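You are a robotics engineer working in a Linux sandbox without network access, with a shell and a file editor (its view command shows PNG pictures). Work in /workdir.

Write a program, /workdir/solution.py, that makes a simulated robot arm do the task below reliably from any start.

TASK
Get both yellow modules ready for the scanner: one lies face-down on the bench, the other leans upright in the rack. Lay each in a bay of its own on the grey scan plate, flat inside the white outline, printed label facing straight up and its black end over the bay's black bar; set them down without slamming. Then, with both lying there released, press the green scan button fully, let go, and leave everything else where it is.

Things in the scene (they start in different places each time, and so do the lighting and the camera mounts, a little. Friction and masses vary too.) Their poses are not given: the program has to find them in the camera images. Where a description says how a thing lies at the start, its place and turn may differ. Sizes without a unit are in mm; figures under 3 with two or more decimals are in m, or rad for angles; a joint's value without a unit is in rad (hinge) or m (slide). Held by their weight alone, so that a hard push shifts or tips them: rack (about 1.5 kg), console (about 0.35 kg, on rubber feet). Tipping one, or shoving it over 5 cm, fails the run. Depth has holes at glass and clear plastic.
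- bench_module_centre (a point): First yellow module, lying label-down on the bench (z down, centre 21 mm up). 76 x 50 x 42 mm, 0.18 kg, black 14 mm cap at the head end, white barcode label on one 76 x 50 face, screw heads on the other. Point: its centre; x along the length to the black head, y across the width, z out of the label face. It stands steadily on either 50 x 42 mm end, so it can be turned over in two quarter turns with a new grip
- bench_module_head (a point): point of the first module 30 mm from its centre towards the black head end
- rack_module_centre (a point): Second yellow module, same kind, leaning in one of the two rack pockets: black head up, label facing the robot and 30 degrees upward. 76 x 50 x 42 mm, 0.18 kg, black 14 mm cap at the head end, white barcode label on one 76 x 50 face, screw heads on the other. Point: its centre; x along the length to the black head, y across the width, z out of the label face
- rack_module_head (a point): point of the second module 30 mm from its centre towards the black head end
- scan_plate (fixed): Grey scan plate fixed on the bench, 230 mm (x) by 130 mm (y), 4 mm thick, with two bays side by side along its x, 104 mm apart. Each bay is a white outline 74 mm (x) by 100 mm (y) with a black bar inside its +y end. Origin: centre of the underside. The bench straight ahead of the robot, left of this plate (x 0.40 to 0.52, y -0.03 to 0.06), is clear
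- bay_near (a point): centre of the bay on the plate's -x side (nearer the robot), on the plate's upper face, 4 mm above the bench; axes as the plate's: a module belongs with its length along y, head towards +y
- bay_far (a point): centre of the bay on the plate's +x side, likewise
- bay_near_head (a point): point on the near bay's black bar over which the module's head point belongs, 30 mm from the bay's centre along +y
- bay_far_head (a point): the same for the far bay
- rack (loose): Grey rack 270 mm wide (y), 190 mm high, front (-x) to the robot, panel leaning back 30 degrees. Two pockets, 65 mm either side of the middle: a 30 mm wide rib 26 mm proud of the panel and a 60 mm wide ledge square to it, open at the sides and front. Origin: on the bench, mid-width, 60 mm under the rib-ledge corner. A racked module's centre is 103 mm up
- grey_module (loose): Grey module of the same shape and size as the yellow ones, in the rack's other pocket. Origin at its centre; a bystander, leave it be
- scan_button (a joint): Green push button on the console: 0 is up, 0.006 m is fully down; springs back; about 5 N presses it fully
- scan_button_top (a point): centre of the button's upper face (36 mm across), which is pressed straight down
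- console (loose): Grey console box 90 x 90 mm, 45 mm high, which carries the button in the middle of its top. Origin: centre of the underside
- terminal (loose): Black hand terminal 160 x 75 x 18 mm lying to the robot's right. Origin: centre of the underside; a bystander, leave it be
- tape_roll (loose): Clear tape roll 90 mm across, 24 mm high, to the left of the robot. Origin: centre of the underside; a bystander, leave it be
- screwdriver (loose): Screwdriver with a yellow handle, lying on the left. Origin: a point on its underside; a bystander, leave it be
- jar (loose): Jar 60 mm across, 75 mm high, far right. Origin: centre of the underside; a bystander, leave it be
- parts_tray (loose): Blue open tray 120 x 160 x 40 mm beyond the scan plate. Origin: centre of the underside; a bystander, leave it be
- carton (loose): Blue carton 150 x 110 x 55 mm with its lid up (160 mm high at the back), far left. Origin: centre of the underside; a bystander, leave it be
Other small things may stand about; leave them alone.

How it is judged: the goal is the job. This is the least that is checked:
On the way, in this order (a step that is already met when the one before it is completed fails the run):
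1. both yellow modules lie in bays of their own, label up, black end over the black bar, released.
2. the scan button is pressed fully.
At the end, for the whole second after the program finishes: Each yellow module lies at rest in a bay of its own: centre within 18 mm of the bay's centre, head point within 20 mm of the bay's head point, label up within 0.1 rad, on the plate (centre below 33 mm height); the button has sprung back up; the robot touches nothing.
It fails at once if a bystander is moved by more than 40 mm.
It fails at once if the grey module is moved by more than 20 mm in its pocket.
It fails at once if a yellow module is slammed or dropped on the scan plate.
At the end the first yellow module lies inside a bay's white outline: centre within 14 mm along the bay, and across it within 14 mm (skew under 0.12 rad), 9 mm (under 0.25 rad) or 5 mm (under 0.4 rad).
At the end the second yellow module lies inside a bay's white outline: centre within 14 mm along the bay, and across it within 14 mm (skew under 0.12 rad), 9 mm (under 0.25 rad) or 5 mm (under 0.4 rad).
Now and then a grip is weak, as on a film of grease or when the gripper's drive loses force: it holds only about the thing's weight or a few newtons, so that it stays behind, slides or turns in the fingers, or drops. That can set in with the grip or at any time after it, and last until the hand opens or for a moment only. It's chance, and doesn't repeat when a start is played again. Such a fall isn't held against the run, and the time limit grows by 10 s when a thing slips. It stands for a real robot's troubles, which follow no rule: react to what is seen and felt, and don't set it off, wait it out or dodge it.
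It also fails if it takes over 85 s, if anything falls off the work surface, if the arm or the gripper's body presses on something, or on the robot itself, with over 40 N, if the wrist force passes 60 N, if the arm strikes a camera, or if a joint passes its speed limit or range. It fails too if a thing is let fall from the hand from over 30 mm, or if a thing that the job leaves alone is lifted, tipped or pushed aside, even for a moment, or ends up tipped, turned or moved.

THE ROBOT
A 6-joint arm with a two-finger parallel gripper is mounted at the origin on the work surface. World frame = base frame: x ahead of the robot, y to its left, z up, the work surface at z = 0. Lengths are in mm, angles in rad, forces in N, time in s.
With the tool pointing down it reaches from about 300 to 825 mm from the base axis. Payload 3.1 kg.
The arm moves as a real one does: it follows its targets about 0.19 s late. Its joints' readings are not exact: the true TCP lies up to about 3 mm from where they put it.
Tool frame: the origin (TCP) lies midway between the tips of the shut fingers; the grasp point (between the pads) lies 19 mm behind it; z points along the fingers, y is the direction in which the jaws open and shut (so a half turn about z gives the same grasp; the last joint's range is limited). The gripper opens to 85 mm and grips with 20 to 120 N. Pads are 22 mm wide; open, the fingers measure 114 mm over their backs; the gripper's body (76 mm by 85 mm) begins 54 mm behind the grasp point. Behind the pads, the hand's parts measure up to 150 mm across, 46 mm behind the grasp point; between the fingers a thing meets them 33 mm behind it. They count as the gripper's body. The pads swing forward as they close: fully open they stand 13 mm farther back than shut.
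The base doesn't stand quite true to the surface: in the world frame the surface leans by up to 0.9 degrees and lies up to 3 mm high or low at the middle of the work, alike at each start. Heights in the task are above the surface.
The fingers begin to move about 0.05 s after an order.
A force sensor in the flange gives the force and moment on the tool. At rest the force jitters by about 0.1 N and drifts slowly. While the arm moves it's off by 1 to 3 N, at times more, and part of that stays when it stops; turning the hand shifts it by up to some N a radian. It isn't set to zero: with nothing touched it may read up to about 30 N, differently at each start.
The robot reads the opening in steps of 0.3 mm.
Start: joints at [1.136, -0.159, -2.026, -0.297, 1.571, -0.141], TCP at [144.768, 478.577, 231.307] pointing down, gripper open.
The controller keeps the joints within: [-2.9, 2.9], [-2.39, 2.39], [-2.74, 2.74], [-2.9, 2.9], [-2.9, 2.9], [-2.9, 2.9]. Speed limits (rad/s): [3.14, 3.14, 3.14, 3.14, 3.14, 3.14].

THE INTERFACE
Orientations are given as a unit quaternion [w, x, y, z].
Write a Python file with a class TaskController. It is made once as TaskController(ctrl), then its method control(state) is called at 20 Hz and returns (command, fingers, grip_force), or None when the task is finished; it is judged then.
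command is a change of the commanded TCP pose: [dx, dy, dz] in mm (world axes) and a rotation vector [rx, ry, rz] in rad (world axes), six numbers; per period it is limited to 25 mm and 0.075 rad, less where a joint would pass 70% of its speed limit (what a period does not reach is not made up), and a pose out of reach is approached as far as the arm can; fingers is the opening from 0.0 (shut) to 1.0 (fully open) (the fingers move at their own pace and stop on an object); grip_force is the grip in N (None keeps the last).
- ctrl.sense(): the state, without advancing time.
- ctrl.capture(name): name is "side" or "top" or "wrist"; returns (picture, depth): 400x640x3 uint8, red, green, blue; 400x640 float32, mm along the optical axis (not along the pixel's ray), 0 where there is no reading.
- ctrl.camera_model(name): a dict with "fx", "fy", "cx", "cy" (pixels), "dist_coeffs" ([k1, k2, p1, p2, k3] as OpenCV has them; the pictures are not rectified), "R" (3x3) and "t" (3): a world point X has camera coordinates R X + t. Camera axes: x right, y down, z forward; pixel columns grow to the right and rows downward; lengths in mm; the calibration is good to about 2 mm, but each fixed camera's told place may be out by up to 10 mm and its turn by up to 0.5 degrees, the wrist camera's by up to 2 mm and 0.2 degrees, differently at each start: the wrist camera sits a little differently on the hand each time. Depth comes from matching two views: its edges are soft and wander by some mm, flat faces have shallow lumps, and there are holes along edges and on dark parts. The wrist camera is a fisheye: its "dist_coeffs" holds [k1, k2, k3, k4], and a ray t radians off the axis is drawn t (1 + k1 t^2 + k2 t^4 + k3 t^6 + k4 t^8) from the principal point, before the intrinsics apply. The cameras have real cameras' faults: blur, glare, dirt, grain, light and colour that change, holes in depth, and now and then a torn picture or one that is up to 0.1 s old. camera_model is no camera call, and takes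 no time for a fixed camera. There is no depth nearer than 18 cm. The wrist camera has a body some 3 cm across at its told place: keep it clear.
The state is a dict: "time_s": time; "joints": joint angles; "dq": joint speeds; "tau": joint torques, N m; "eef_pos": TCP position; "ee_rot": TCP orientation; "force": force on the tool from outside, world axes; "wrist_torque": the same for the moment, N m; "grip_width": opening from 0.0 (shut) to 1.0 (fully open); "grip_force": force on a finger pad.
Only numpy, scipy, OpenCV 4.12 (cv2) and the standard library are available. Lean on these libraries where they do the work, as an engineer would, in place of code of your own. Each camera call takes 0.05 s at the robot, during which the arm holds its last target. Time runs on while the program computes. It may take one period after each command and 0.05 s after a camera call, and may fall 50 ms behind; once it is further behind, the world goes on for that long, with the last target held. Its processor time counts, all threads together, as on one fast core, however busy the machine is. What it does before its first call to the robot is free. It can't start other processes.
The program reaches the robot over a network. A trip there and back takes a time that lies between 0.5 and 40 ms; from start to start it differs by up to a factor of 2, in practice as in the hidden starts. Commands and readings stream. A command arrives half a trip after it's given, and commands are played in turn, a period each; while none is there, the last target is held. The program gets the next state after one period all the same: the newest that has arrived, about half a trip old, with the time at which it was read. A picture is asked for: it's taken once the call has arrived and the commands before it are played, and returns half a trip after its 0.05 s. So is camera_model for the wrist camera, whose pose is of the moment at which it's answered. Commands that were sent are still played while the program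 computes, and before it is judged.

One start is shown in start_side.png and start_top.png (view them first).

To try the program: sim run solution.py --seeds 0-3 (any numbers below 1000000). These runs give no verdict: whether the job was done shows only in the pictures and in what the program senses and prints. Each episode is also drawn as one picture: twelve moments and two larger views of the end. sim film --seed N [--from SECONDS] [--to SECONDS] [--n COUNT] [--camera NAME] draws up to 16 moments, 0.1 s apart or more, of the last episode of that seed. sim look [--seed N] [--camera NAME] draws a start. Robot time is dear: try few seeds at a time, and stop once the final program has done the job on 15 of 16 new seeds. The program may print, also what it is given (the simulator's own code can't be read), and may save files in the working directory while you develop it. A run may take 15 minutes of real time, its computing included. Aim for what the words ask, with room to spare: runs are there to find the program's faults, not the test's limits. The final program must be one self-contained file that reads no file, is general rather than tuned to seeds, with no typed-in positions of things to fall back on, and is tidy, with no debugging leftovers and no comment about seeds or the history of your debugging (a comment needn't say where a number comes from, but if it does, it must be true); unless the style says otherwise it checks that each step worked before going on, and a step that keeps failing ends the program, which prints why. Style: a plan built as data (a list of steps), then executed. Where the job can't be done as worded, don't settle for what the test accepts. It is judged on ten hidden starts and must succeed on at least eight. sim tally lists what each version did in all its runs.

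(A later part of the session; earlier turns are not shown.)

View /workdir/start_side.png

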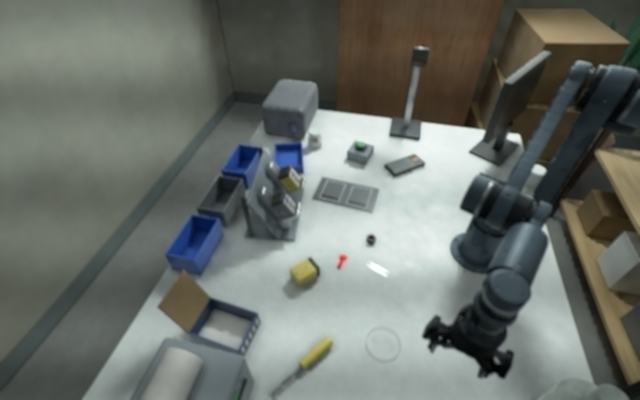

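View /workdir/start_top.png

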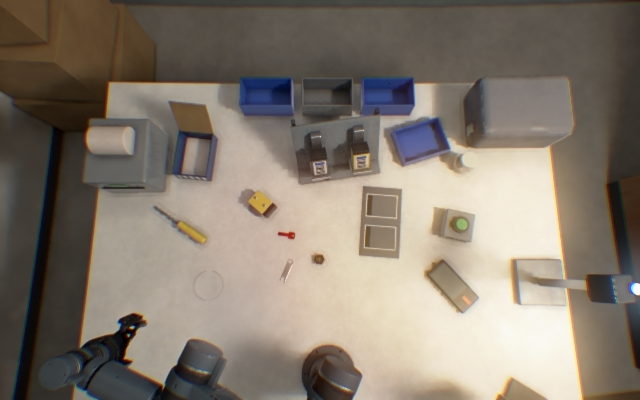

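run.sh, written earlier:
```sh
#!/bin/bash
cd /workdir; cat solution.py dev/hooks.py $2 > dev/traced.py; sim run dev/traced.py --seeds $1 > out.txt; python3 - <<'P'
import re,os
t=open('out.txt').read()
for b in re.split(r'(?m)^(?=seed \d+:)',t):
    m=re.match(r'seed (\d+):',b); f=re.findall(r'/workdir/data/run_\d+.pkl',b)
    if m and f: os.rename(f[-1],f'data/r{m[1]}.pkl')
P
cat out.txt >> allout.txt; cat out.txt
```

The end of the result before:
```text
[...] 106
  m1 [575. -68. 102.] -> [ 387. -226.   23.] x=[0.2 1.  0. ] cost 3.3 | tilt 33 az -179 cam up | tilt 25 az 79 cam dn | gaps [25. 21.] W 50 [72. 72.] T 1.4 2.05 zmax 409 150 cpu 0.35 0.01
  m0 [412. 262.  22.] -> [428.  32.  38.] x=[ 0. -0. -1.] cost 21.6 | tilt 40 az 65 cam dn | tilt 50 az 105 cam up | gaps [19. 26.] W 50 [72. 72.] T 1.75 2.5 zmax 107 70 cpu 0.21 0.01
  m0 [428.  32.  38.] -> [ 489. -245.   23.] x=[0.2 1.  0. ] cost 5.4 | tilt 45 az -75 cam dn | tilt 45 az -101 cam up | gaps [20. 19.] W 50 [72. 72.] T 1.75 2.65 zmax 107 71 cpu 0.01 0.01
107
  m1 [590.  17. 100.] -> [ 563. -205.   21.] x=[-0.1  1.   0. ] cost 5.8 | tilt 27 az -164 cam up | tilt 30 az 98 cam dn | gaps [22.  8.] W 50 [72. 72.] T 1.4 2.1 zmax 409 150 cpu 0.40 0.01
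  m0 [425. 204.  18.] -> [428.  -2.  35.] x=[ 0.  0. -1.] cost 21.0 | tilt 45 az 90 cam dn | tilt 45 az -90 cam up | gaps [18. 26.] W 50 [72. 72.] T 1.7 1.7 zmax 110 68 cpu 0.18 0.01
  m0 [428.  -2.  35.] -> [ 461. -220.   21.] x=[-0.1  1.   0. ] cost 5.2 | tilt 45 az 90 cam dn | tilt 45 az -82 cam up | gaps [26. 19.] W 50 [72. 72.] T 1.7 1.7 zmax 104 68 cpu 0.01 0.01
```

```bash
cd /workdir; export OPENBLAS_NUM_THREADS=1; cat > dev/t17.py <<'E'
from t7 import *
from multiprocessing import Pool
def run(s):
    rng=np.random.default_rng(int(s)); j=mk2(s); M0=list(j.modules); b=int(np.argmin([m[2,3] for m in M0])); o=j.obstacles; out=[]
    G0=np.array(list(itertools.product(np.linspace(-38,38,12),np.linspace(-25,25,9),[0])))
    for k in range(3000):
        xy=rng.uniform([330,70],[570,420]); m=pose(turn((-np.pi/2+rng.uniform(-.55,.55))*UP)@ON_FACE[1],j.bench.point(xy,21))
        G=to_world(m,G0); c,_=o.cells(G); gap=min(o.field[3][c].min(),module_distance(M0[1-b]-pose(position=80*UP)+np.eye(4),G).min()-8)
        if not 20<gap<45 or o.field[8][c].min()>50: continue
        j.modules=[m,j.bays[1]]; j.robot.target=backed_off(j.viewpoint(j.plate[:3,3]),0)
        try:
            tr=j.next_transfer(); a=m@tr.grip; w=gripped_width(np.linalg.inv(tr.grip)); op=o.opening_at(a,w,j.others)
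            g=o.clearance(np.array([backed_off(a,d) for d in range(0,101,10)]),op,j.others).min()
            n,cpu=solve(j); out.append((s,xy.round(),gap,n,g,w,op,cpu))
        except StepFailed as e: out.append((s,xy.round(),gap,str(e)))
        if len(out)>=10: break
    return out
if __name__=='__main__':
    R=sum(Pool(4).map(run,'2007 309 329 330 316 336 344 347 335 21 24 27 100 101 102 103'.split()),[])
    F=[r for r in R if len(r)==4]; K=[r for r in R if len(r)>4]
    for f in F: print(f)
    print(len(R),'fail',len(F),'transfers',collections.Counter(r[3] for r in K),'lengthwise',sum(r[5]>70 for r in K),'narrow',sum(r[6]<66 for r in K),'clearance pct',np.percentile([r[4] for r in K],[0,5,10,25,50]).round(1),'cpu',max(r[7] for r in K))
E
nproc; time python3 dev/t17.py
```

```text
4
160 fail 0 transfers Counter({2: 150, 3: 10}) lengthwise 4 narrow 5 clearance pct [ nan  4.9  6.6 11.8 18.3] cpu 0.9277486801147461
numpy/lib/_function_base_impl.py:4673: RuntimeWarning: invalid value encountered in multiply
  lerp_interpolation = asanyarray(add(a, diff_b_a * t, out=out))

real	0m27.003s
user	1m33.503s
sys	0m2.452s
```

```bash
cd /workdir; export OPENBLAS_NUM_THREADS=1; PYTHONPATH=dev:$PYTHONPATH python3 - <<'EOF'
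from ed import *
rep('''    pick = contact_costs(obstacles, module[None], GRIPS, others)[0] + GRIP_COSTS
    firsts, pick = GRIPS[pick < np.inf], pick[pick < np.inf]
''','''    firsts, pick = first_grips(obstacles, module, others)
''')
rep('''def plan_transfers(''','''def first_grips(obstacles, module, others):
    """The grips by which a module can be picked where it lies, made shallower where that gives room, and costs."""
    shallow_grips = backed_off(GRIPS, SHALLOW)
    deep = contact_costs(obstacles, module[None], GRIPS, others)[0]
    shallow = contact_costs(obstacles, module[None], shallow_grips, others)[0] + SHALLOW_COST
    grips = np.where((shallow < deep)[:, None, None], shallow_grips, GRIPS)
    costs = np.minimum(shallow, deep) + GRIP_COSTS
    return grips[costs < np.inf], costs[costs < np.inf]


def plan_transfers(''')
rep('''REGRIP_TIME, USUAL''','''SHALLOW, SHALLOW_COST = 9.0, 1.2
REGRIP_TIME, USUAL''')
save()
EOF
python3 dev/t17.py 2>/dev/null; python3 dev/t12.py 2007 309 329 316 336 347 21 24 16 8| cut -c1-190 | grep -v "10[0-9].\] ->"
```

```text
160 fail 0 transfers Counter({2: 153, 3: 7}) lengthwise 2 narrow 4 clearance pct [ nan  5.9  7.3 11.8 18.3] cpu 0.7702791690826416
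2007
  m1 [584.  69.  99.] -> [ 577. -178.   22.] x=[-0.1  1.   0. ] cost 4.8 | tilt 24 az 177 cam up | tilt 35 az 96 cam dn | gaps [26. 19.] W 50 [72. 72.] T 1.5 2.2 zmax 409 150 cpu 0.39 0.01
  m0 [547. 352.  20.] -> [428.  32.  36.] x=[-0. -0. -1.] cost 26.1 | tilt 35 az 86 cam up | tilt 55 az 75 cam dn | gaps [ 7. 17.] W 50 [70. 72.] T 3.4 3.15 zmax 150 150 cpu 0.17 0.03
  m0 [428.  32.  36.] -> [ 473. -190.   22.] x=[-0.1  1.   0. ] cost 5.4 | tilt 45 az -105 cam up | tilt 45 az -84 cam dn | gaps [26. 19.] W 50 [72. 72.] T 1.85 2.65 zmax 105 69 cpu 0.01 0.0
309
  m0 [491. 352.  20.] -> [428.  32.  36.] x=[0. 0. 1.] cost 22.3 | tilt 35 az -73 cam up | tilt 55 az 75 cam dn | gaps [ 9. 18.] W 50 [72. 72.] T 1.8 1.75 zmax 110 73 cpu 0.18 0.01
  m0 [428.  32.  36.] -> [ 451. -321.   22.] x=[0.5 0.9 0. ] cost 5.2 | tilt 55 az -105 cam dn | tilt 35 az 59 cam up | gaps [15. 22.] W 50 [72. 72.] T 3.25 1.95 zmax 95 110 cpu 0.01 0.01
329
  m0 [494. 319.  23.] -> [494. 319.  40.] x=[-0.  0. -1.] cost 22.0 | tilt 45 az 91 cam dn | tilt 45 az -59 cam up | gaps [12. 20.] W 50 [72. 72.] T 2.25 1.75 zmax 109 73 cpu 0.21 0.01
  m0 [494. 319.  40.] -> [ 456. -318.   22.] x=[-0.  1.  0.] cost 5.6 | tilt 45 az 121 cam dn | tilt 45 az -89 cam up | gaps [26. 19.] W 50 [72. 72.] T 1.7 2.15 zmax 109 73 cpu 0.01 0.01
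316
  m0 [518. 144.  22.] -> [492.  -2.  39.] x=[ 0.  0. -1.] cost 22.4 | tilt 30 az 95 cam dn | tilt 60 az -105 cam up | gaps [ 8. 26.] W 50 [72. 72.] T 1.25 1.75 zmax 109 71 cpu 0.15 0.01
  m0 [492.  -2.  39.] -> [ 472. -164.   25.] x=[-0.1  1.   0. ] cost 5.1 | tilt 45 az 75 cam dn | tilt 45 az -82 cam up | gaps [25. 19.] W 50 [72. 72.] T 1.9 1.7 zmax 108 73 cpu 0.01 0.01
336
  m0 [464.  85.  18.] -> [ 553. -189.   22.] x=[-0.9 -0.5  0. ] cost 36.3 | tilt 20 az 78 cam dn | tilt 20 az 31 cam dn | gaps [ 5. 22.] W 50 [62. 72.] T 1.1 1.9 zmax 105 150 cpu 0.54 0.02
  m0 [ 553. -189.   22.] -> [428.  32.  36.] x=[ 0.  0. -1.] cost 19.4 | tilt 35 az 31 cam dn | tilt 55 az -90 cam up | gaps [23. 17.] W 50 [72. 72.] T 0.75 2.15 zmax 108 110 cpu 0.13 0.01
  m0 [428.  32.  36.] -> [ 553. -189.   22.] x=[0.2 1.  0. ] cost 5.2 | tilt 45 az 90 cam dn | tilt 45 az -104 cam up | gaps [15. 19.] W 50 [72. 72.] T 1.8 2.1 zmax 105 150 cpu 0.01 0.01
347
  m0 [524. 150.  22.] -> [492.  32.  39.] x=[ 0.  0. -1.] cost 23.2 | tilt 55 az 100 cam dn | tilt 35 az -90 cam up | gaps [11. 26.] W 50 [72. 72.] T 1.8 1.75 zmax 108 81 cpu 0.18 0.01
  m0 [492.  32.  39.] -> [ 566. -361.   25.] x=[0.3 1.  0. ] cost 5.4 | tilt 45 az 90 cam dn | tilt 45 az -106 cam up | gaps [22. 15.] W 50 [72. 72.] T 1.55 1.85 zmax 128 75 cpu 0.01 0.01
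21
  m0 [525. 304.  20.] -> [525. 304.  37.] x=[ 0. -0. -1.] cost 23.1 | tilt 35 az 89 cam dn | tilt 55 az 149 cam up | gaps [ 8. 19.] W 50 [72. 72.] T 2.3 2.35 zmax 150 69 cpu 0.17 0.02
  m0 [525. 304.  37.] -> [ 354. -271.   22.] x=[0.4 0.9 0. ] cost 6.2 | tilt 40 az -31 cam dn | tilt 50 az -116 cam up | gaps [17. 18.] W 50 [72. 72.] T 1.8 2.75 zmax 113 150 cpu 0.01 0.01
24
  m0 [528. 185.  22.] -> [492.  32.  39.] x=[ 0.  0. -1.] cost 19.9 | tilt 50 az 97 cam dn | tilt 40 az -90 cam up | gaps [11. 26.] W 50 [72. 72.] T 1.55 1.7 zmax 109 73 cpu 0.18 0.01
  m0 [492.  32.  39.] -> [ 515. -114.   26.] x=[-0.2  1.   0. ] cost 4.7 | tilt 45 az 90 cam dn | tilt 45 az -80 cam up | gaps [26. 19.] W 50 [72. 72.] T 1.6 1.7 zmax 115 73 cpu 0.01 0.01
16
  m1 [ 465. -283.   22.] -> [ 465. -283.   22.] x=[0.1 1.  0. ] cost 0.7 | tilt 15 az 69 cam dn | tilt 15 az 84 cam dn | gaps [22. 23.] W 50 [72. 72.] T 0.7 0.7 zmax 111 49 cpu 0.62 0.00
  m0 [455.  77.  19.] -> [ 361. -273.   22.] x=[-0.8 -0.6  0. ] cost 33.8 | tilt 5 az -115 cam up | tilt 5 az -141 cam up | gaps [16. 23.] W 50 [72. 72.] T 1.3 1.4 zmax 111 49 cpu 0.62 0.01
  m0 [ 361. -273.   22.] -> [428.  -2.  36.] x=[ 0.  0. -1.] cost 19.8 | tilt 40 az 39 cam dn | tilt 50 az -105 cam up | gaps [14. 26.] W 50 [72. 72.] T 1.1 1.75 zmax 114 69 cpu 0.17 0.01
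  m0 [428.  -2.  36.] -> [ 361. -273.   22.] x=[0.1 1.  0. ] cost 5.5 | tilt 45 az 75 cam dn | tilt 45 az -96 cam up | gaps [23. 19.] W 50 [72. 72.] T 1.75 1.7 zmax 105 70 cpu 0.01 0.01
8
  m0 [442. 162.  19.] -> [442. 162.  36.] x=[-0.  0. -1.] cost 20.9 | tilt 45 az 96 cam dn | tilt 45 az -84 cam up | gaps [17. 26.] W 50 [72. 72.] T 1.75 1.7 zmax 110 69 cpu 0.21 0.01
  m0 [442. 162.  36.] -> [ 427. -295.   23.] x=[-0.  1.  0.] cost 5.6 | tilt 45 az 96 cam dn | tilt 45 az -89 cam up | gaps [26. 19.] W 50 [72. 72.] T 1.7 1.8 zmax 105 69 cpu 0.01 0.01
```

```bash
cd /workdir; export OPENBLAS_NUM_THREADS=1; PYTHONPATH=dev:$PYTHONPATH python3 - <<'EOF'
from ed import *
rep('''    axis_costs = (8, 0, 1)  # end to end it only just fits between the fingers
''','''    # End to end a module only just fits between the fingers, whose pads then stand farther back.
    axis_costs, past_centre = (8, 0, 1), (13, 8, 8)
''')
rep("@ HALF - GRIP_DEPTH, -8))","@ HALF - GRIP_DEPTH, -past_centre[axis]))")
save()
EOF
cat > dev/longways.py <<'E'

_fg=first_grips; ONCE=[]
def first_grips(o,m,others):
    g,c=_fg(o,m,others)
    if m[2,2]<-.9 and m[1,3]>60:
        k=np.abs(g[:,0,1])>.9; return g[k],c[k]
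    return g,c
E
python3 dev/t7.py 8 21 100 101 102 103 24 27 | tail -32
dev/run.sh 2007,336,309 | cut -c1-230; cp data/r336.pkl data/r336a.pkl;  dev/run.sh 347 dev/longways.py | cut -c1-230
```

```text
(np.int64(0), 1) 9
(np.int64(0), 2) 7
(np.int64(0), 3) 8
(np.int64(0), 4) 4
(np.int64(1), 2) 7
(np.int64(1), 3) 3
(np.int64(2), 1) 14
(np.int64(2), 3) 6
(np.int64(3), 2) 11
(np.int64(3), 3) 10
(np.int64(3), 4) 6
(np.int64(3), 5) 1
(np.int64(4), 2) 12
(np.int64(4), 3) 4
(np.int64(4), 4) 4
(np.int64(4), 5) 1
(np.int64(5), 1) 1
(np.int64(5), 2) 8
(np.int64(5), 3) 7
(np.int64(5), 4) 6
seed 2007: ran (52.81 s, 3.43 s of it while the program computed)
  peaks (forces smoothed over 0.04 s; joint_speed as a share of its limit): {'wrist_N': 15.97, 'joint_speed': 0.57}
  printed:
    [  4.4] survey plate [ 525.06 -184.02    0.93] btn [ 440.67 -475.49   63.42] [547.7 351.8  20.5] [-0.02 -1.    0.  ] [ 0.  0. -1.] [584.8  68.3  99.3] [0.53 0.02 0.85] [-0.85 -0.    0.53]
    [  4.4] TRANSFER 1 -> [ 576.7 -178.2   21.9] [-0.11  0.99  0.  ] [0. 0. 1.] tilts [28. 30.] gaps [18. 22.] W 50 [72. 72.] cost 4.2
    [  7.2] aim [585.9  69.2 100.6] [0.51 0.01 0.86] [-0.86 -0.01  0.51]
    [ 14.6] lower z [ 577.49 -178.97   22.67]
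    [ 16.4] release [ 578.  -179.6   22.1] [-0.11  0.99  0.  ] [-0. -0.  1.] bay off [-1.5 -1.1  0.2] -0.006
    [ 16.4] TRANSFER 0 -> [428.   32.   36.1] [-0. -0. -1.] [-0.26 -0.97  0.  ] tilts [35. 55.] gaps [ 8. 17.] W 50 [72. 72.] cost 25.7
    [ 20.6] aim [546.9 352.   18.2] [-0.06 -1.    0.  ] [ 0.  0. -1.]
    [ 28.8] lower z [429.17  31.86  38.36]
    [ 30.7] release [429.6  32.9  35.8] [ 0. -0. -1.] [-0.23 -0.97  0.  ]
    [ 30.7] TRANSFER 0 -> [ 473.4 -189.9   21.9] [-0.11  0.99  0.  ] [0. 0. 1.] tilts [45. 45.] gaps [26. 19.] W 50 [72. 72.] cost 5.4
    [ 33.2] aim [430.3  33.9  35.1] [-0. -0. -1.] [-0.24 -0.97  0.  ]
    [ 41.0] lower z [ 474.13 -190.26   23.52]
    [ 42.8] release [ 473.3 -191.2   22.5] [-0.12  0.99  0.  ] [-0. -0.  1.] bay off [-1.3  0.2  0.6] 0.005
    module 1 lies -3.7 mm along and +0.3 mm across its bay, turned by 0.01 rad
    module 2 lies -0.1 mm along and -0.2 mm across its bay, turned by 0.00 rad
    [ 45.0] inspect_bays [ 525.06 -183.02    0.93] bay off [-3.7  0.3 -0.1] 0.012 bay off [-0.1 -0.2 -0.5] -0.002
    [ 51.3] press_button [ 438.35 -475.93   63.33]
    Done: both modules lie in their bays and the scan button was pressed.
    weak at [45.87] until [45.87]
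    /workdir/data/run_1799225734211213064.pkl
seed 336: ran (62.47 s, 5.53 s of it while the program computed)
  peaks (forces smoothed over 0.04 s; joint_speed as a share of its limit): {'wrist_N': 17.1, 'joint_speed': 0.48}
  printed:
    [  4.4] survey plate [ 503.09 -176.06    0.65] btn [ 509.78 -352.78   62.86] [464.   84.9  18.4] [-0.21 -0.98  0.  ] [ 0. -0. -1.] [573.8 158.8 101.2] [ 0.52 -0.04  0.86] [-0.85  0.07  0.52]
    [  4.4] TRANSFER 1 -> [ 452.7 -163.2   21.7] [0.25 0.97 0.  ] [0. 0. 1.] tilts [29. 30.] gaps [25. 21.] W 50 [72. 72.] cost 4.5
    [  8.2] aim [573.8 156.9 100.7] [ 0.52 -0.04  0.85] [-0.85  0.07  0.52]
    [ 15.4] lower z [ 452.75 -163.73   24.13]
    [ 17.3] release [ 452.7 -162.9   24.2] [ 0.24  0.97 -0.  ] [-0.  0.  1.] bay off [0.4 0.1 2.5] 0.008
    [ 17.3] TRANSFER 0 -> [ 553.5 -188.9   21.7] [-0.86 -0.51  0.  ] [-0.  0. -1.] tilts [15. 15.] gaps [ 5. 23.] W 50 [64. 72.] cost 35.6
    [ 19.6] aim [463.4  82.8  19.8] [-0.21 -0.98  0.  ] [ 0.  0. -1.]
    [ 27.9] lower z [ 554.16 -189.14   22.54]
    [ 29.8] release [ 554.1 -187.5   22.4] [-0.86 -0.51 -0.  ] [ 0. -0. -1.]
    [ 29.8] TRANSFER 0 -> [428.   32.   35.9] [ 0.  0. -1.] [0. 1. 0.] tilts [35. 55.] gaps [23. 17.] W 50 [72. 72.] cost 19.5
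    [ 31.5] aim [ 553.1 -187.9   22.3] [-0.86 -0.51 -0.  ] [ 0.  0. -1.]
    [ 39.1] lower z [428.86  32.04  35.19]
    [ 41.0] release [428.6  32.1  34.6] [ 0. -0. -1.] [-0.01  1.    0.  ]
    [ 41.0] TRANSFER 0 -> [ 553.5 -188.9   21.7] [0.25 0.97 0.  ] [0. 0. 1.] tilts [45. 45.] gaps [14. 17.] W 50 [72. 72.] cost 5.2
    [ 43.5] aim [428.6  31.5  38.1] [ 0.  0. -1.] [ 0.01  1.   -0.  ]
    [ 51.0] lower z [ 554.49 -189.26   20.86]
    [ 52.8] release [ 554.3 -189.8   20.7] [ 0.26  0.97 -0.  ] [ 0. -0.  1.] bay off [-0.7 -1.  -1. ] -0.011
    module 1 lies +2.8 mm along and -0.3 mm across its bay, turned by 0.00 rad
    module 2 lies +3.5 mm along and +1.6 mm across its bay, turned by 0.02 rad
    [ 54.7] inspect_bays [ 503.09 -179.06    0.64] bay off [ 2.8 -0.3 -0.1] -0.005 bay off [3.5 1.6 0.8] 0.024
    [ 60.9] press_button [ 509.51 -355.3    63.45]
    Done: both modules lie in their bays and the scan button was pressed.
    weak at [10.13 22.77 33.58 45.52 55.74] until [10.13 22.77 33.58 45.52 55.79]
    /workdir/data/run_1799225746954536369.pkl
seed 309: ran (57.31 s, 3.59 s of it while the program computed)
  peaks (forces smoothed over 0.04 s; joint_speed as a share of its limit): {'wrist_N': 15.39, 'joint_speed': 0.51}
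  printed:
    [  4.3] survey plate [ 406.06 -294.03    1.02] btn [ 456.38 -508.78   63.17] [490.7 352.   20.6] [ 0.28 -0.96  0.  ] [-0. -0. -1.] [552.1 -12.6 100. ] [ 0.52 -0.01  0.85] [-0.85  0.03  0.52]
    [  4.3] TRANSFER 1 -> [ 361.5 -267.2   22. ] [0.52 0.86 0.  ] [0. 0. 1.] tilts [29. 30.] gaps [14. 19.] W 50 [72. 72.] cost 5.4
    [  6.9] aim [552.5 -11.7 100.3] [ 0.52 -0.03  0.85] [-0.85  0.04  0.52]
    [ 14.1] lower z [ 361.88 -268.09   23.27]
    [ 15.9] release [ 361.5 -265.2   22.5] [0.5  0.87 0.  ] [ 0. -0.  1.] bay off [1.7 1.  0.5] 0.021
    [ 15.9] TRANSFER 0 -> [428.   32.   35.8] [0. 0. 1.] [-0.26 -0.97  0.  ] tilts [35. 55.] gaps [ 9. 20.] W 50 [72. 72.] cost 22.2
    [ 18.5] aim [488.8 350.6  20. ] [ 0.31 -0.95  0.  ] [-0. -0. -1.]
    lay the modules in the bays: pick it up: it has slipped out of the fingers; trying again
    [ 24.7] search [489.9 339.4  19.4] [ 0.31 -0.95  0.  ] [ 0. -0. -1.]
    [ 24.7] recover [489.9 339.4  19.4] [ 0.31 -0.95  0.  ] [ 0. -0. -1.]
    [ 24.7] TRANSFER 0 -> [428.   32.   35.8] [0. 0. 1.] [-0.26 -0.97  0.  ] tilts [35. 55.] gaps [ 7. 19.] W 50 [70. 72.] cost 21.2
    [ 26.5] aim [489.3 341.3  19.6] [ 0.29 -0.96 -0.  ] [-0. -0. -1.]
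    [ 33.5] lower z [429.16  31.79  36.05]
    [ 35.3] release [428.   33.3  35.6] [0. 0. 1.] [-0.25 -0.97 -0.  ]
    [ 35.3] TRANSFER 0 -> [ 450.6 -320.9   22. ] [0.52 0.86 0.  ] [0. 0. 1.] tilts [55. 35.] gaps [14. 23.] W 50 [72. 72.] cost 5.1
    [ 39.1] aim [431.2  33.7  35.8] [-0.  0.  1.] [-0.24 -0.97 -0.  ]
    [ 46.3] lower z [ 450.97 -321.57   22.58]
    [ 48.1] release [ 452.8 -322.1   22.4] [0.52 0.86 0.  ] [-0. -0.  1.] bay off [ 0.1 -2.5  0.4] -0.0
    module 1 lies +3.8 mm along and -2.1 mm across its bay, turned by 0.00 rad
    module 2 lies +4.2 mm along and -0.7 mm across its bay, turned by 0.04 rad
    [ 49.8] inspect_bays [ 406.06 -296.03    1.01] bay off [ 3.8 -2.1 -0.2] -0.002 bay off [ 4.2 -0.7 -0.1] 0.041
    [ 55.8] press_button [ 453.93 -512.69   62.9 ]
    Done: both modules lie in their bays and the scan button was pressed.
    weak at [20.72 50.58] until [21.12 50.58]
    /workdir/data/run_1799225749409631835.pkl
seed 309 drawn, picture: /workdir/pics/film_42_309.png
seed 336 drawn, picture: /workdir/pics/film_42_336.png
seed 2007 drawn, picture: /workdir/pics/film_42_2007.png
3 run
seed 347: ran (61.57 s, 5.77 s of it while the program computed)
  peaks (forces smoothed over 0.04 s; joint_speed as a share of its limit): {'wrist_N': 15.98, 'joint_speed': 0.55}
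  printed:
    [  4.3] survey plate [ 516.04 -346.01    3.48] btn [ 423.76 -485.93   66.74] [524.3 150.3  22.4] [ 0.17 -0.99  0.  ] [ 0.  0. -1.] [652.2   9.2 102.9] [0.51 0.12 0.85] [-0.83 -0.2   0.53]
    [  4.3] TRANSFER 1 -> [ 466.2 -331.3   24.5] [0.28 0.96 0.  ] [0. 0. 1.] tilts [33. 25.] gaps [18. 19.] W 50 [72. 72.] cost 3.4
    [  8.0] aim [653.7   9.6 102.7] [0.52 0.1  0.85] [-0.83 -0.17  0.53]
    [ 15.2] lower z [ 466.76 -332.32   23.86]
    [ 17.1] release [ 466.8 -331.4   23.2] [0.29 0.96 0.  ] [-0. -0.  1.] bay off [ 0.1 -0.6 -1.2] -0.004
    [ 17.1] TRANSFER 0 -> [460.   15.   22.5] [-0. -1.  0.] [-0.  0. -1.] tilts [10. 10.] gaps [17. 16.] W 76 [85. 85.] cost 42.1
    [ 20.0] aim [521.5 147.9  20.6] [ 0.17 -0.99  0.  ] [-0.  0. -1.]
    [ 27.3] lower z [461.09  14.65  21.33]
    [ 29.1] release [461.4  15.4  20.9] [ 0.01 -1.   -0.  ] [ 0. -0. -1.]
    [ 29.1] TRANSFER 0 -> [492.   32.   39.5] [ 0.  0. -1.] [0. 1. 0.] tilts [45. 45.] gaps [17. 26.] W 50 [72. 72.] cost 20.1
    [ 31.8] aim [459.4  16.3  19. ] [ 0.02 -1.    0.  ] [ 0. -0. -1.]
    [ 38.8] lower z [493.66  32.03  38.89]
    [ 40.6] release [491.9  31.3  38. ] [ 0. -0. -1.] [-0.  1.  0.]
    [ 40.6] TRANSFER 0 -> [ 565.9 -360.7   24.5] [0.28 0.96 0.  ] [0. 0. 1.] tilts [45. 45.] gaps [22. 19.] W 50 [72. 72.] cost 5.2
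    [ 43.0] aim [491.7  32.8  35.6] [ 0.  0. -1.] [ 0.01  1.   -0.  ]
    [ 50.1] lower z [ 566.92 -361.51   23.99]
    [ 51.9] release [ 565.9 -361.9   22.9] [ 0.29  0.96 -0.  ] [-0. -0.  1.] bay off [-1.2 -0.3 -1.6] -0.005
    module 1 lies +1.5 mm along and -4.1 mm across its bay, turned by 0.00 rad
    module 2 lies +1.5 mm along and -3.1 mm across its bay, turned by 0.00 rad
    [ 53.9] inspect_bays [ 513.04 -346.01    3.49] bay off [ 1.5 -4.1 -1.3] -0.003 bay off [ 1.5 -3.1 -0.7] -0.002
    [ 60.1] press_button [ 420.52 -486.12   65.43]
    Done: both modules lie in their bays and the scan button was pressed.
    weak at [54.83] until [54.83]
    /workdir/data/run_1799225827823886021.pkl
seed 347 drawn, picture: /workdir/pics/film_43_347.png
1 run
```

```bash
cd /workdir; export OPENBLAS_NUM_THREADS=1; sim tally | tail -3; python3 dev/ends.py 2007 336 309 347; python3 dev/show.py 309 18 24; python3 - <<'E'
import pickle,numpy as np
L,P,E=pickle.load(open('data/r309.pkl','rb'))
for l in L:
    s=l[0]
    if 19.8<s['time_s']<21.6: print(round(s['time_s'],2),round(s['grip_width']*85,1),round(s['grip_force'],1),np.round(s['eef_pos'],1),np.round(s['force'],1),l[2],l[3])
E
```

View /workdir/m3.png

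```text
version 9, dev/traced.py: 3 runs, on seeds 309,336,2007; peak wrist force 17 N, highest fall 1 mm, largest shift of a thing to be left alone 0 mm
version 10, dev/traced.py: 1 runs, on seeds 347; peak wrist force 16 N, highest fall 0 mm, largest shift of a thing to be left alone 0 mm
The program as it stands hasn't run.
19.82 72.1 0.0 [492.  347.4  27.2] [ -6.7   3.4 -11.9] 72.0 reach
19.87 72.1 0.0 [491.5 347.9  26. ] [ -6.7   3.6 -11.7] 72.0 reach
19.92 72.1 0.0 [490.9 348.2  25.1] [ -7.2   3.9 -11.6] 72.0 reach
19.97 72.1 0.0 [490.6 348.4  24.6] [ -7.2   3.6 -12. ] 72.0 reach
20.02 72.1 0.0 [490.4 348.4  24.3] [ -7.3   3.5 -11.5] 53.0 pick_up
20.07 72.1 0.0 [490.3 348.4  24.1] [ -7.2   3.7 -12. ] 53.0 pick_up
20.12 69.7 0.0 [490.1 348.4  23.9] [ -6.8   3.3 -11.9] 53.0 pick_up
20.17 62.6 0.0 [490.  348.4  23.8] [ -7.    3.5 -11.9] 51.8 pick_up
20.22 55.5 0.0 [489.9 348.4  23.7] [ -7.1   3.5 -12. ] 50.6 pick_up
20.27 52.2 0.0 [489.8 348.4  23.6] [ -7.1   3.7 -12.1] 49.4 pick_up
20.32 50.7 0.3 [489.7 348.4  23.5] [ -6.6   3.5 -11.7] 48.2 pick_up
20.37 49.5 5.2 [489.8 348.5  23.6] [ -6.7   3.8 -11.5] 0 pick_up
20.42 48.9 41.4 [489.9 348.5  23.8] [ -7.1   3.4 -10.9] 0 pick_up
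20.47 48.3 72.8 [490.  348.6  23.9] [ -7.2   2.5 -10.7] 0 pick_up
20.52 48.3 73.1 [489.9 348.7  23.9] [-6.9  3.1 -9.6] 0 pick_up
20.57 48.3 73.1 [489.9 348.7  23.9] [-6.9  3.6 -9.5] 0 pick_up
20.62 48.3 73.1 [489.9 348.7  23.9] [-6.9  3.5 -9.7] 0 pick_up
20.67 49.2 33.4 [489.8 348.7  23.8] [ -7.4   4.  -11.2] 0 pick_up
20.72 49.5 21.2 [489.6 348.6  23.7] [ -7.4   3.4 -11. ] 0 pick_up
20.77 49.5 19.9 [489.6 348.6  23.7] [ -6.8   3.6 -10.5] 0 pick_up
20.82 49.5 19.7 [489.6 348.6  23.7] [-6.5  4.  -9.9] 0 pick_up
20.87 49.5 19.4 [488.7 348.2  23.8] [ -7.4   3.3 -13.6] 0 pick_up
20.92 49.5 19.0 [487.7 348.   25.4] [ -7.3   3.8 -14.3] 0 pick_up
20.97 49.5 17.5 [487.9 348.   29.9] [ -6.4   3.2 -14.3] 0 pick_up
21.02 49.5 15.4 [488.3 348.2  35.8] [ -6.9   3.3 -13. ] 0 pick_up
21.07 49.5 12.2 [488.5 348.3  41.5] [ -7.5   3.6 -12.8] 0 pick_up
21.12 48.9 12.5 [488.7 348.3  46.5] [ -7.4   3.4 -12.6] 0 pick_up
21.17 42.4 0.0 [488.8 348.4  50.6] [ -7.    3.7 -11.4] 0 recover
21.22 34.7 0.0 [488.8 348.3  53.5] [ -7.1   3.4 -11.5] 0 recover
21.27 27.0 0.0 [488.6 348.3  55. ] [ -7.1   3.6 -12.3] 0 recover
21.32 19.0 0.0 [488.4 348.2  55.9] [ -7.1   3.4 -12. ] 0 recover
21.37 11.0 0.0 [488.3 348.2  56.4] [ -7.    3.4 -12.2] 0 recover
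21.42 3.0 0.0 [488.2 348.2  56.6] [ -7.    3.4 -12.1] 3.966042154566745 recover
21.47 0.0 0.0 [488.2 348.2  56.8] [ -7.3   3.2 -11.9] 4.966042154566745 recover
21.52 2.4 0.0 [488.1 348.2  56.9] [ -7.3   3.2 -11.9] 6.466042154566745 recover
21.57 4.7 0.0 [488.1 348.1  57. ] [ -7.1   3.1 -12. ] 72.0 recover
```

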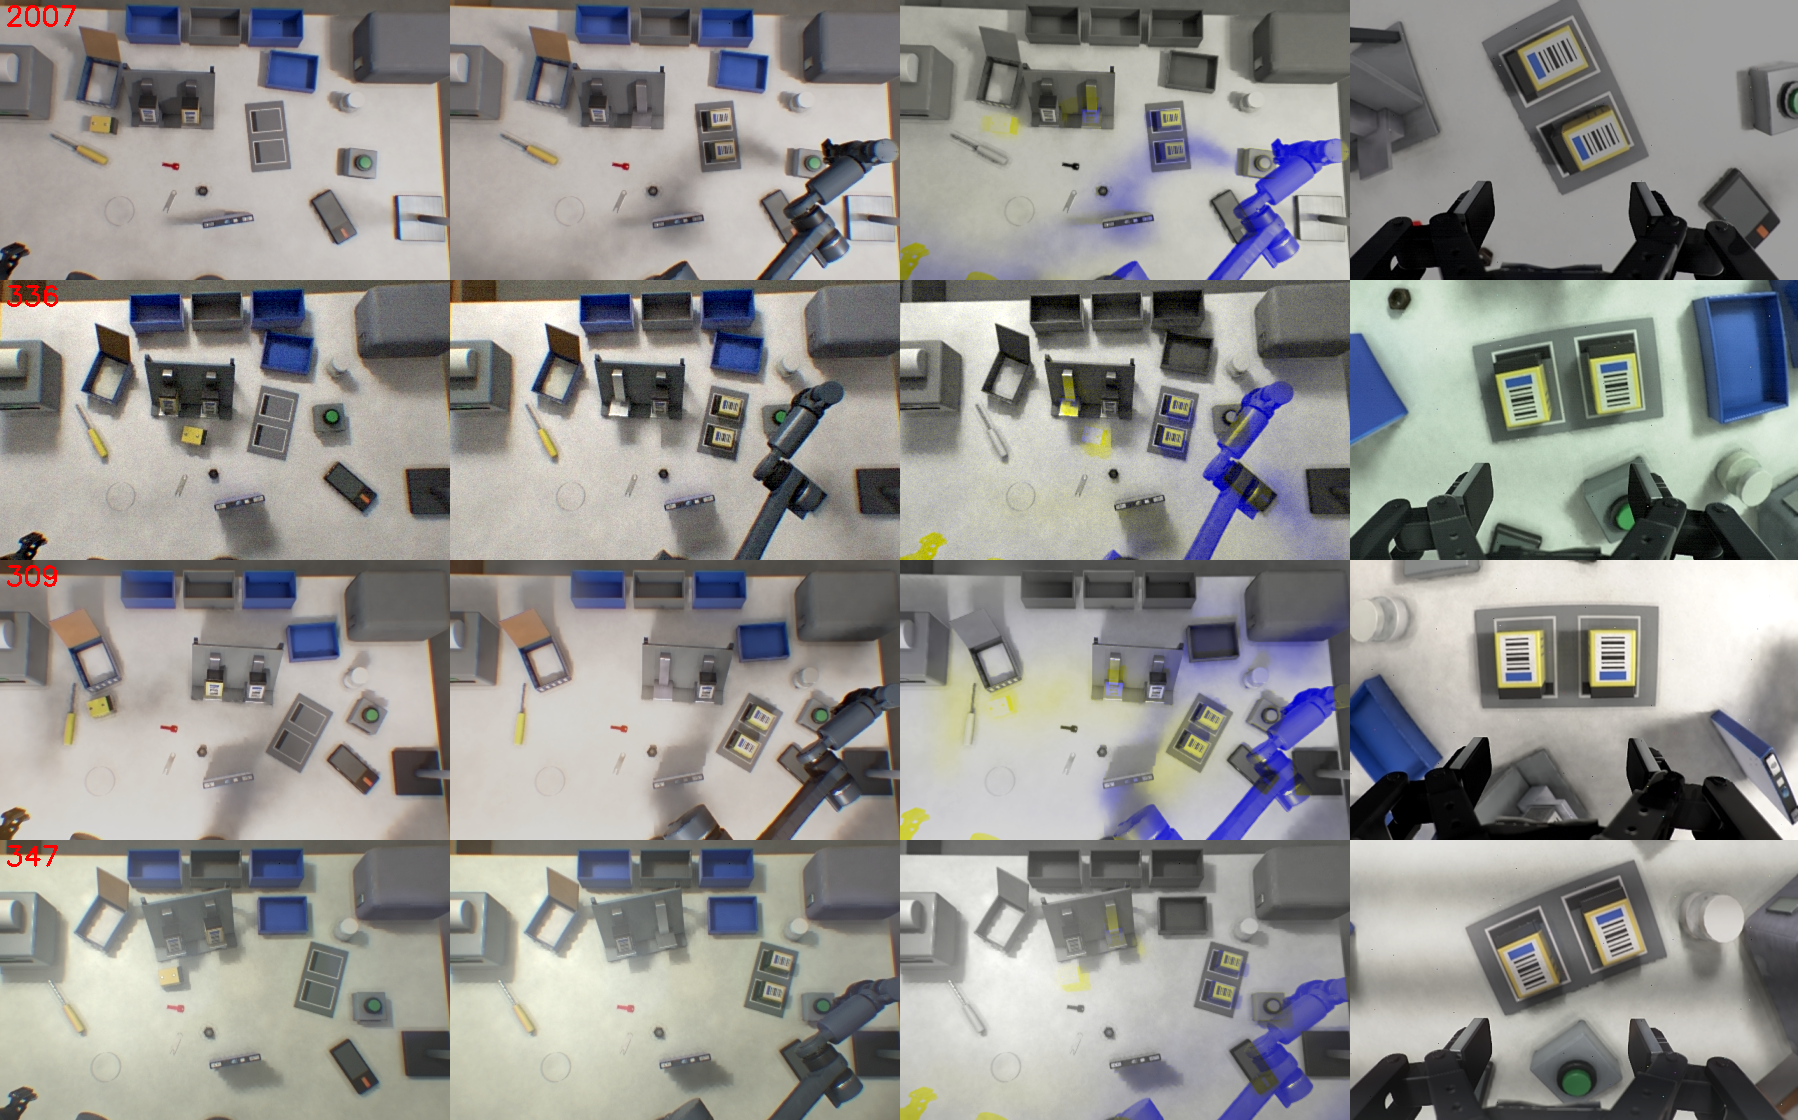

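```bash
cd /workdir; awk 'length>120{print FILENAME": "FNR}' solution.py; python3 -m pyflakes solution.py 2>&1 | head; python3 - <<'E'
import ast,re
s=open('solution.py').read(); t=ast.parse(s)
names={n.id for n in ast.walk(t) if isinstance(n,ast.Name) and isinstance(n.ctx,ast.Store)}|{n.name for n in ast.walk(t) if isinstance(n,(ast.FunctionDef,ast.ClassDef))}
print([n for n in names if len(re.findall(r'\b'+n+r'\b',s))<2])
E
diff dev/solution_v1.py solution.py | grep '^>' 
```

```text
['control', 'TaskController']
> FULL_OPENING, USUAL_OPENING = 85.0, 72.0
> LEAST_PLAY, GOOD_PLAY = 6.0, 11.0  # between a module and each open finger
>     """Spheres that cover the hand at USUAL_OPENING and, last, its camera.
> 
>     Each row holds x, y, z, the radius, and the share of a finger's sideways travel that the sphere makes.
>     """
>     quarter = [(4.5, 43, -15, 8, 1), (4.5, 43, -27, 8, 1), (4.5, 43, -39, 8, 1),  # pad
>                (0, 47, -55, 15, 1), (0, 57, -62, 12, 1), (0, 57, -80, 12, 0.6), (0, 55, -100, 15, 0.1),  # links
>                (9, 32, -68, 11, 0.5), (28, 0, -83, 10, 0), (26, 25, -83, 10, 0),  # palm
>                (18, 22, -95, 21, 0), (0, 15, -125, 40, 0)]
>     spheres = {(a * x, b * y, z, r, b * share) for x, y, z, r, share in quarter for a in (-1, 1) for b in (-1, 1)}
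>     return np.array(sorted(spheres) + [(68, 8, -140, 30, 0)], float)
> HAND_RADII, ON_FINGERS = HAND[:, 3], HAND[:, 4] != 0
> HAND_TRAVEL = np.c_[np.zeros(len(HAND)), HAND[:, 4] / 2, -np.abs(HAND[:, 4]) / 4]  # per mm of opening
> def hand_points(tools, openings):
>     """Centres of the hand's spheres in the world."""
>     return to_world(tools, HAND[:, :3] + np.multiply.outer(openings - USUAL_OPENING, HAND_TRAVEL))
> 
> 
>         heights[covered] = ndimage.minimum_filter(underside, 3)[covered] - 3
>     def clearance(self, tools, openings, modules, hold=None):
>         centres, radii = [arm, hand_points(tools, openings)], [ARM_RADII, HAND_RADII]
>     def opening_at(self, tool, width, modules):
>         """How far to open the hand round a thing of this width, so that the fingers have room inside and out."""
>         def room(play):
>             tools = np.array([backed_off(tool, distance) for distance in (0, 25, 50)])
>             fingers = hand_points(tools, width + 2 * play)[:, ON_FINGERS]
>             return min(play, self.sphere_clearance(fingers, HAND_RADII[ON_FINGERS], modules).min() + play / 4)
> 
>         return min(width + 2 * max(np.linspace(GOOD_PLAY, LEAST_PLAY, 6), key=room), FULL_OPENING)
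> 
>     def path(self, start, end, opening, modules, hold=None):
>         ends = self.clearance(np.array([start, end]), opening, modules, hold)
>             gaps = self.clearance(tools, opening, modules, hold)
>     """Tool poses in the module frame, from all round each of its axes, and their costs in seconds."""
>     # End to end a module only just fits between the fingers, whose pads then stand farther back.
>     axis_costs, past_centre = (8, 0, 1), (13, 8, 8)
>     for axis, angle, side in itertools.product(range(3), np.radians(np.arange(0, 360, 5)), (-1, 1)):
>         toward_hand = turn(angle * jaw)[:, axis - 1]
>         grip = pose(rotation, toward_hand * max(np.abs(toward_hand) @ HALF - GRIP_DEPTH, -past_centre[axis]))
>             costs.append(15 * max(over_cap - 0.8, 0) + axis_costs[axis])
> SHALLOW, SHALLOW_COST = 9.0, 1.2
> def gripped_width(hold):
>     """A module's size between the fingers, given its pose in the tool frame."""
>     return 2 * np.abs(hold[..., 1, :3]) @ HALF
> 
> 
>     openings = np.minimum(gripped_width(np.linalg.inv(grips)) + 2 * LEAST_PLAY, FULL_OPENING)
>         live = np.nonzero(gaps >= LEAST_CLEARANCE)
>         clearance = obstacles.clearance(backed_off(tools[live], distance), openings[live[1]], others)
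>         gaps[live] = np.minimum(gaps[live], clearance)
> def first_grips(obstacles, module, others):
>     """The grips by which a module can be picked where it lies, made shallower where that gives room, and costs."""
>     shallow_grips = backed_off(GRIPS, SHALLOW)
>     deep = contact_costs(obstacles, module[None], GRIPS, others)[0]
>     shallow = contact_costs(obstacles, module[None], shallow_grips, others)[0] + SHALLOW_COST
>     grips = np.where((shallow < deep)[:, None, None], shallow_grips, GRIPS)
>     costs = np.minimum(shallow, deep) + GRIP_COSTS
>     return grips[costs < np.inf], costs[costs < np.inf]
> 
> 
>     firsts, pick = first_grips(obstacles, module, others)
>         self.opening = USUAL_OPENING
>     def open(self, opening):
>         """Open the fingers, slowly at first."""
>         yield from self.move_fingers([*np.minimum(self.width + np.array([1.0, 2.0, 3.5]), opening), opening])
>         self.opening = USUAL_OPENING  # how far there is room to open the hand round it
>             tools = self.obstacles.path(self.robot.target, tool, self.opening, self.modules)
>             tools = self.obstacles.path(self.robot.target, tool, self.robot.width, self.others, self.hold)
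>         costs = (gap_cost(self.obstacles.clearance(tools, FULL_OPENING, self.modules)) + tools[:, 2, 3] / 100
>             self.active = waiting[0]
>         self.opening = self.obstacles.opening_at(expected @ grip, gripped_width(np.linalg.inv(grip)), self.others)
>         self.robot.opening = self.opening
>         if distance > 15 or angle > 0.2 or self.obstacles.clearance(tools, self.opening, self.others).min() < 0:
>         """Bring the open fingers round the module; slowly if they have little play."""
>         play = (self.opening - gripped_width(np.linalg.inv(grip))) / 2
>         speed = APPROACH if play > (LEAST_PLAY + GOOD_PLAY) / 2 else LOWER
>         yield from self.robot.follow(trajectory([tool_coords(tool) for tool in tools], speed), force_limit=10)
>             yield from self.robot.open(self.opening)
>             if self.obstacles.clearance(tool[None], self.robot.width + 2 * LEAST_PLAY, self.others)[0] < 0:
>         self.opening = self.obstacles.opening_at(self.robot.target, self.robot.width, self.others)
>         yield from self.robot.open(self.opening)
>             yield from self.robot.open(self.opening)
```

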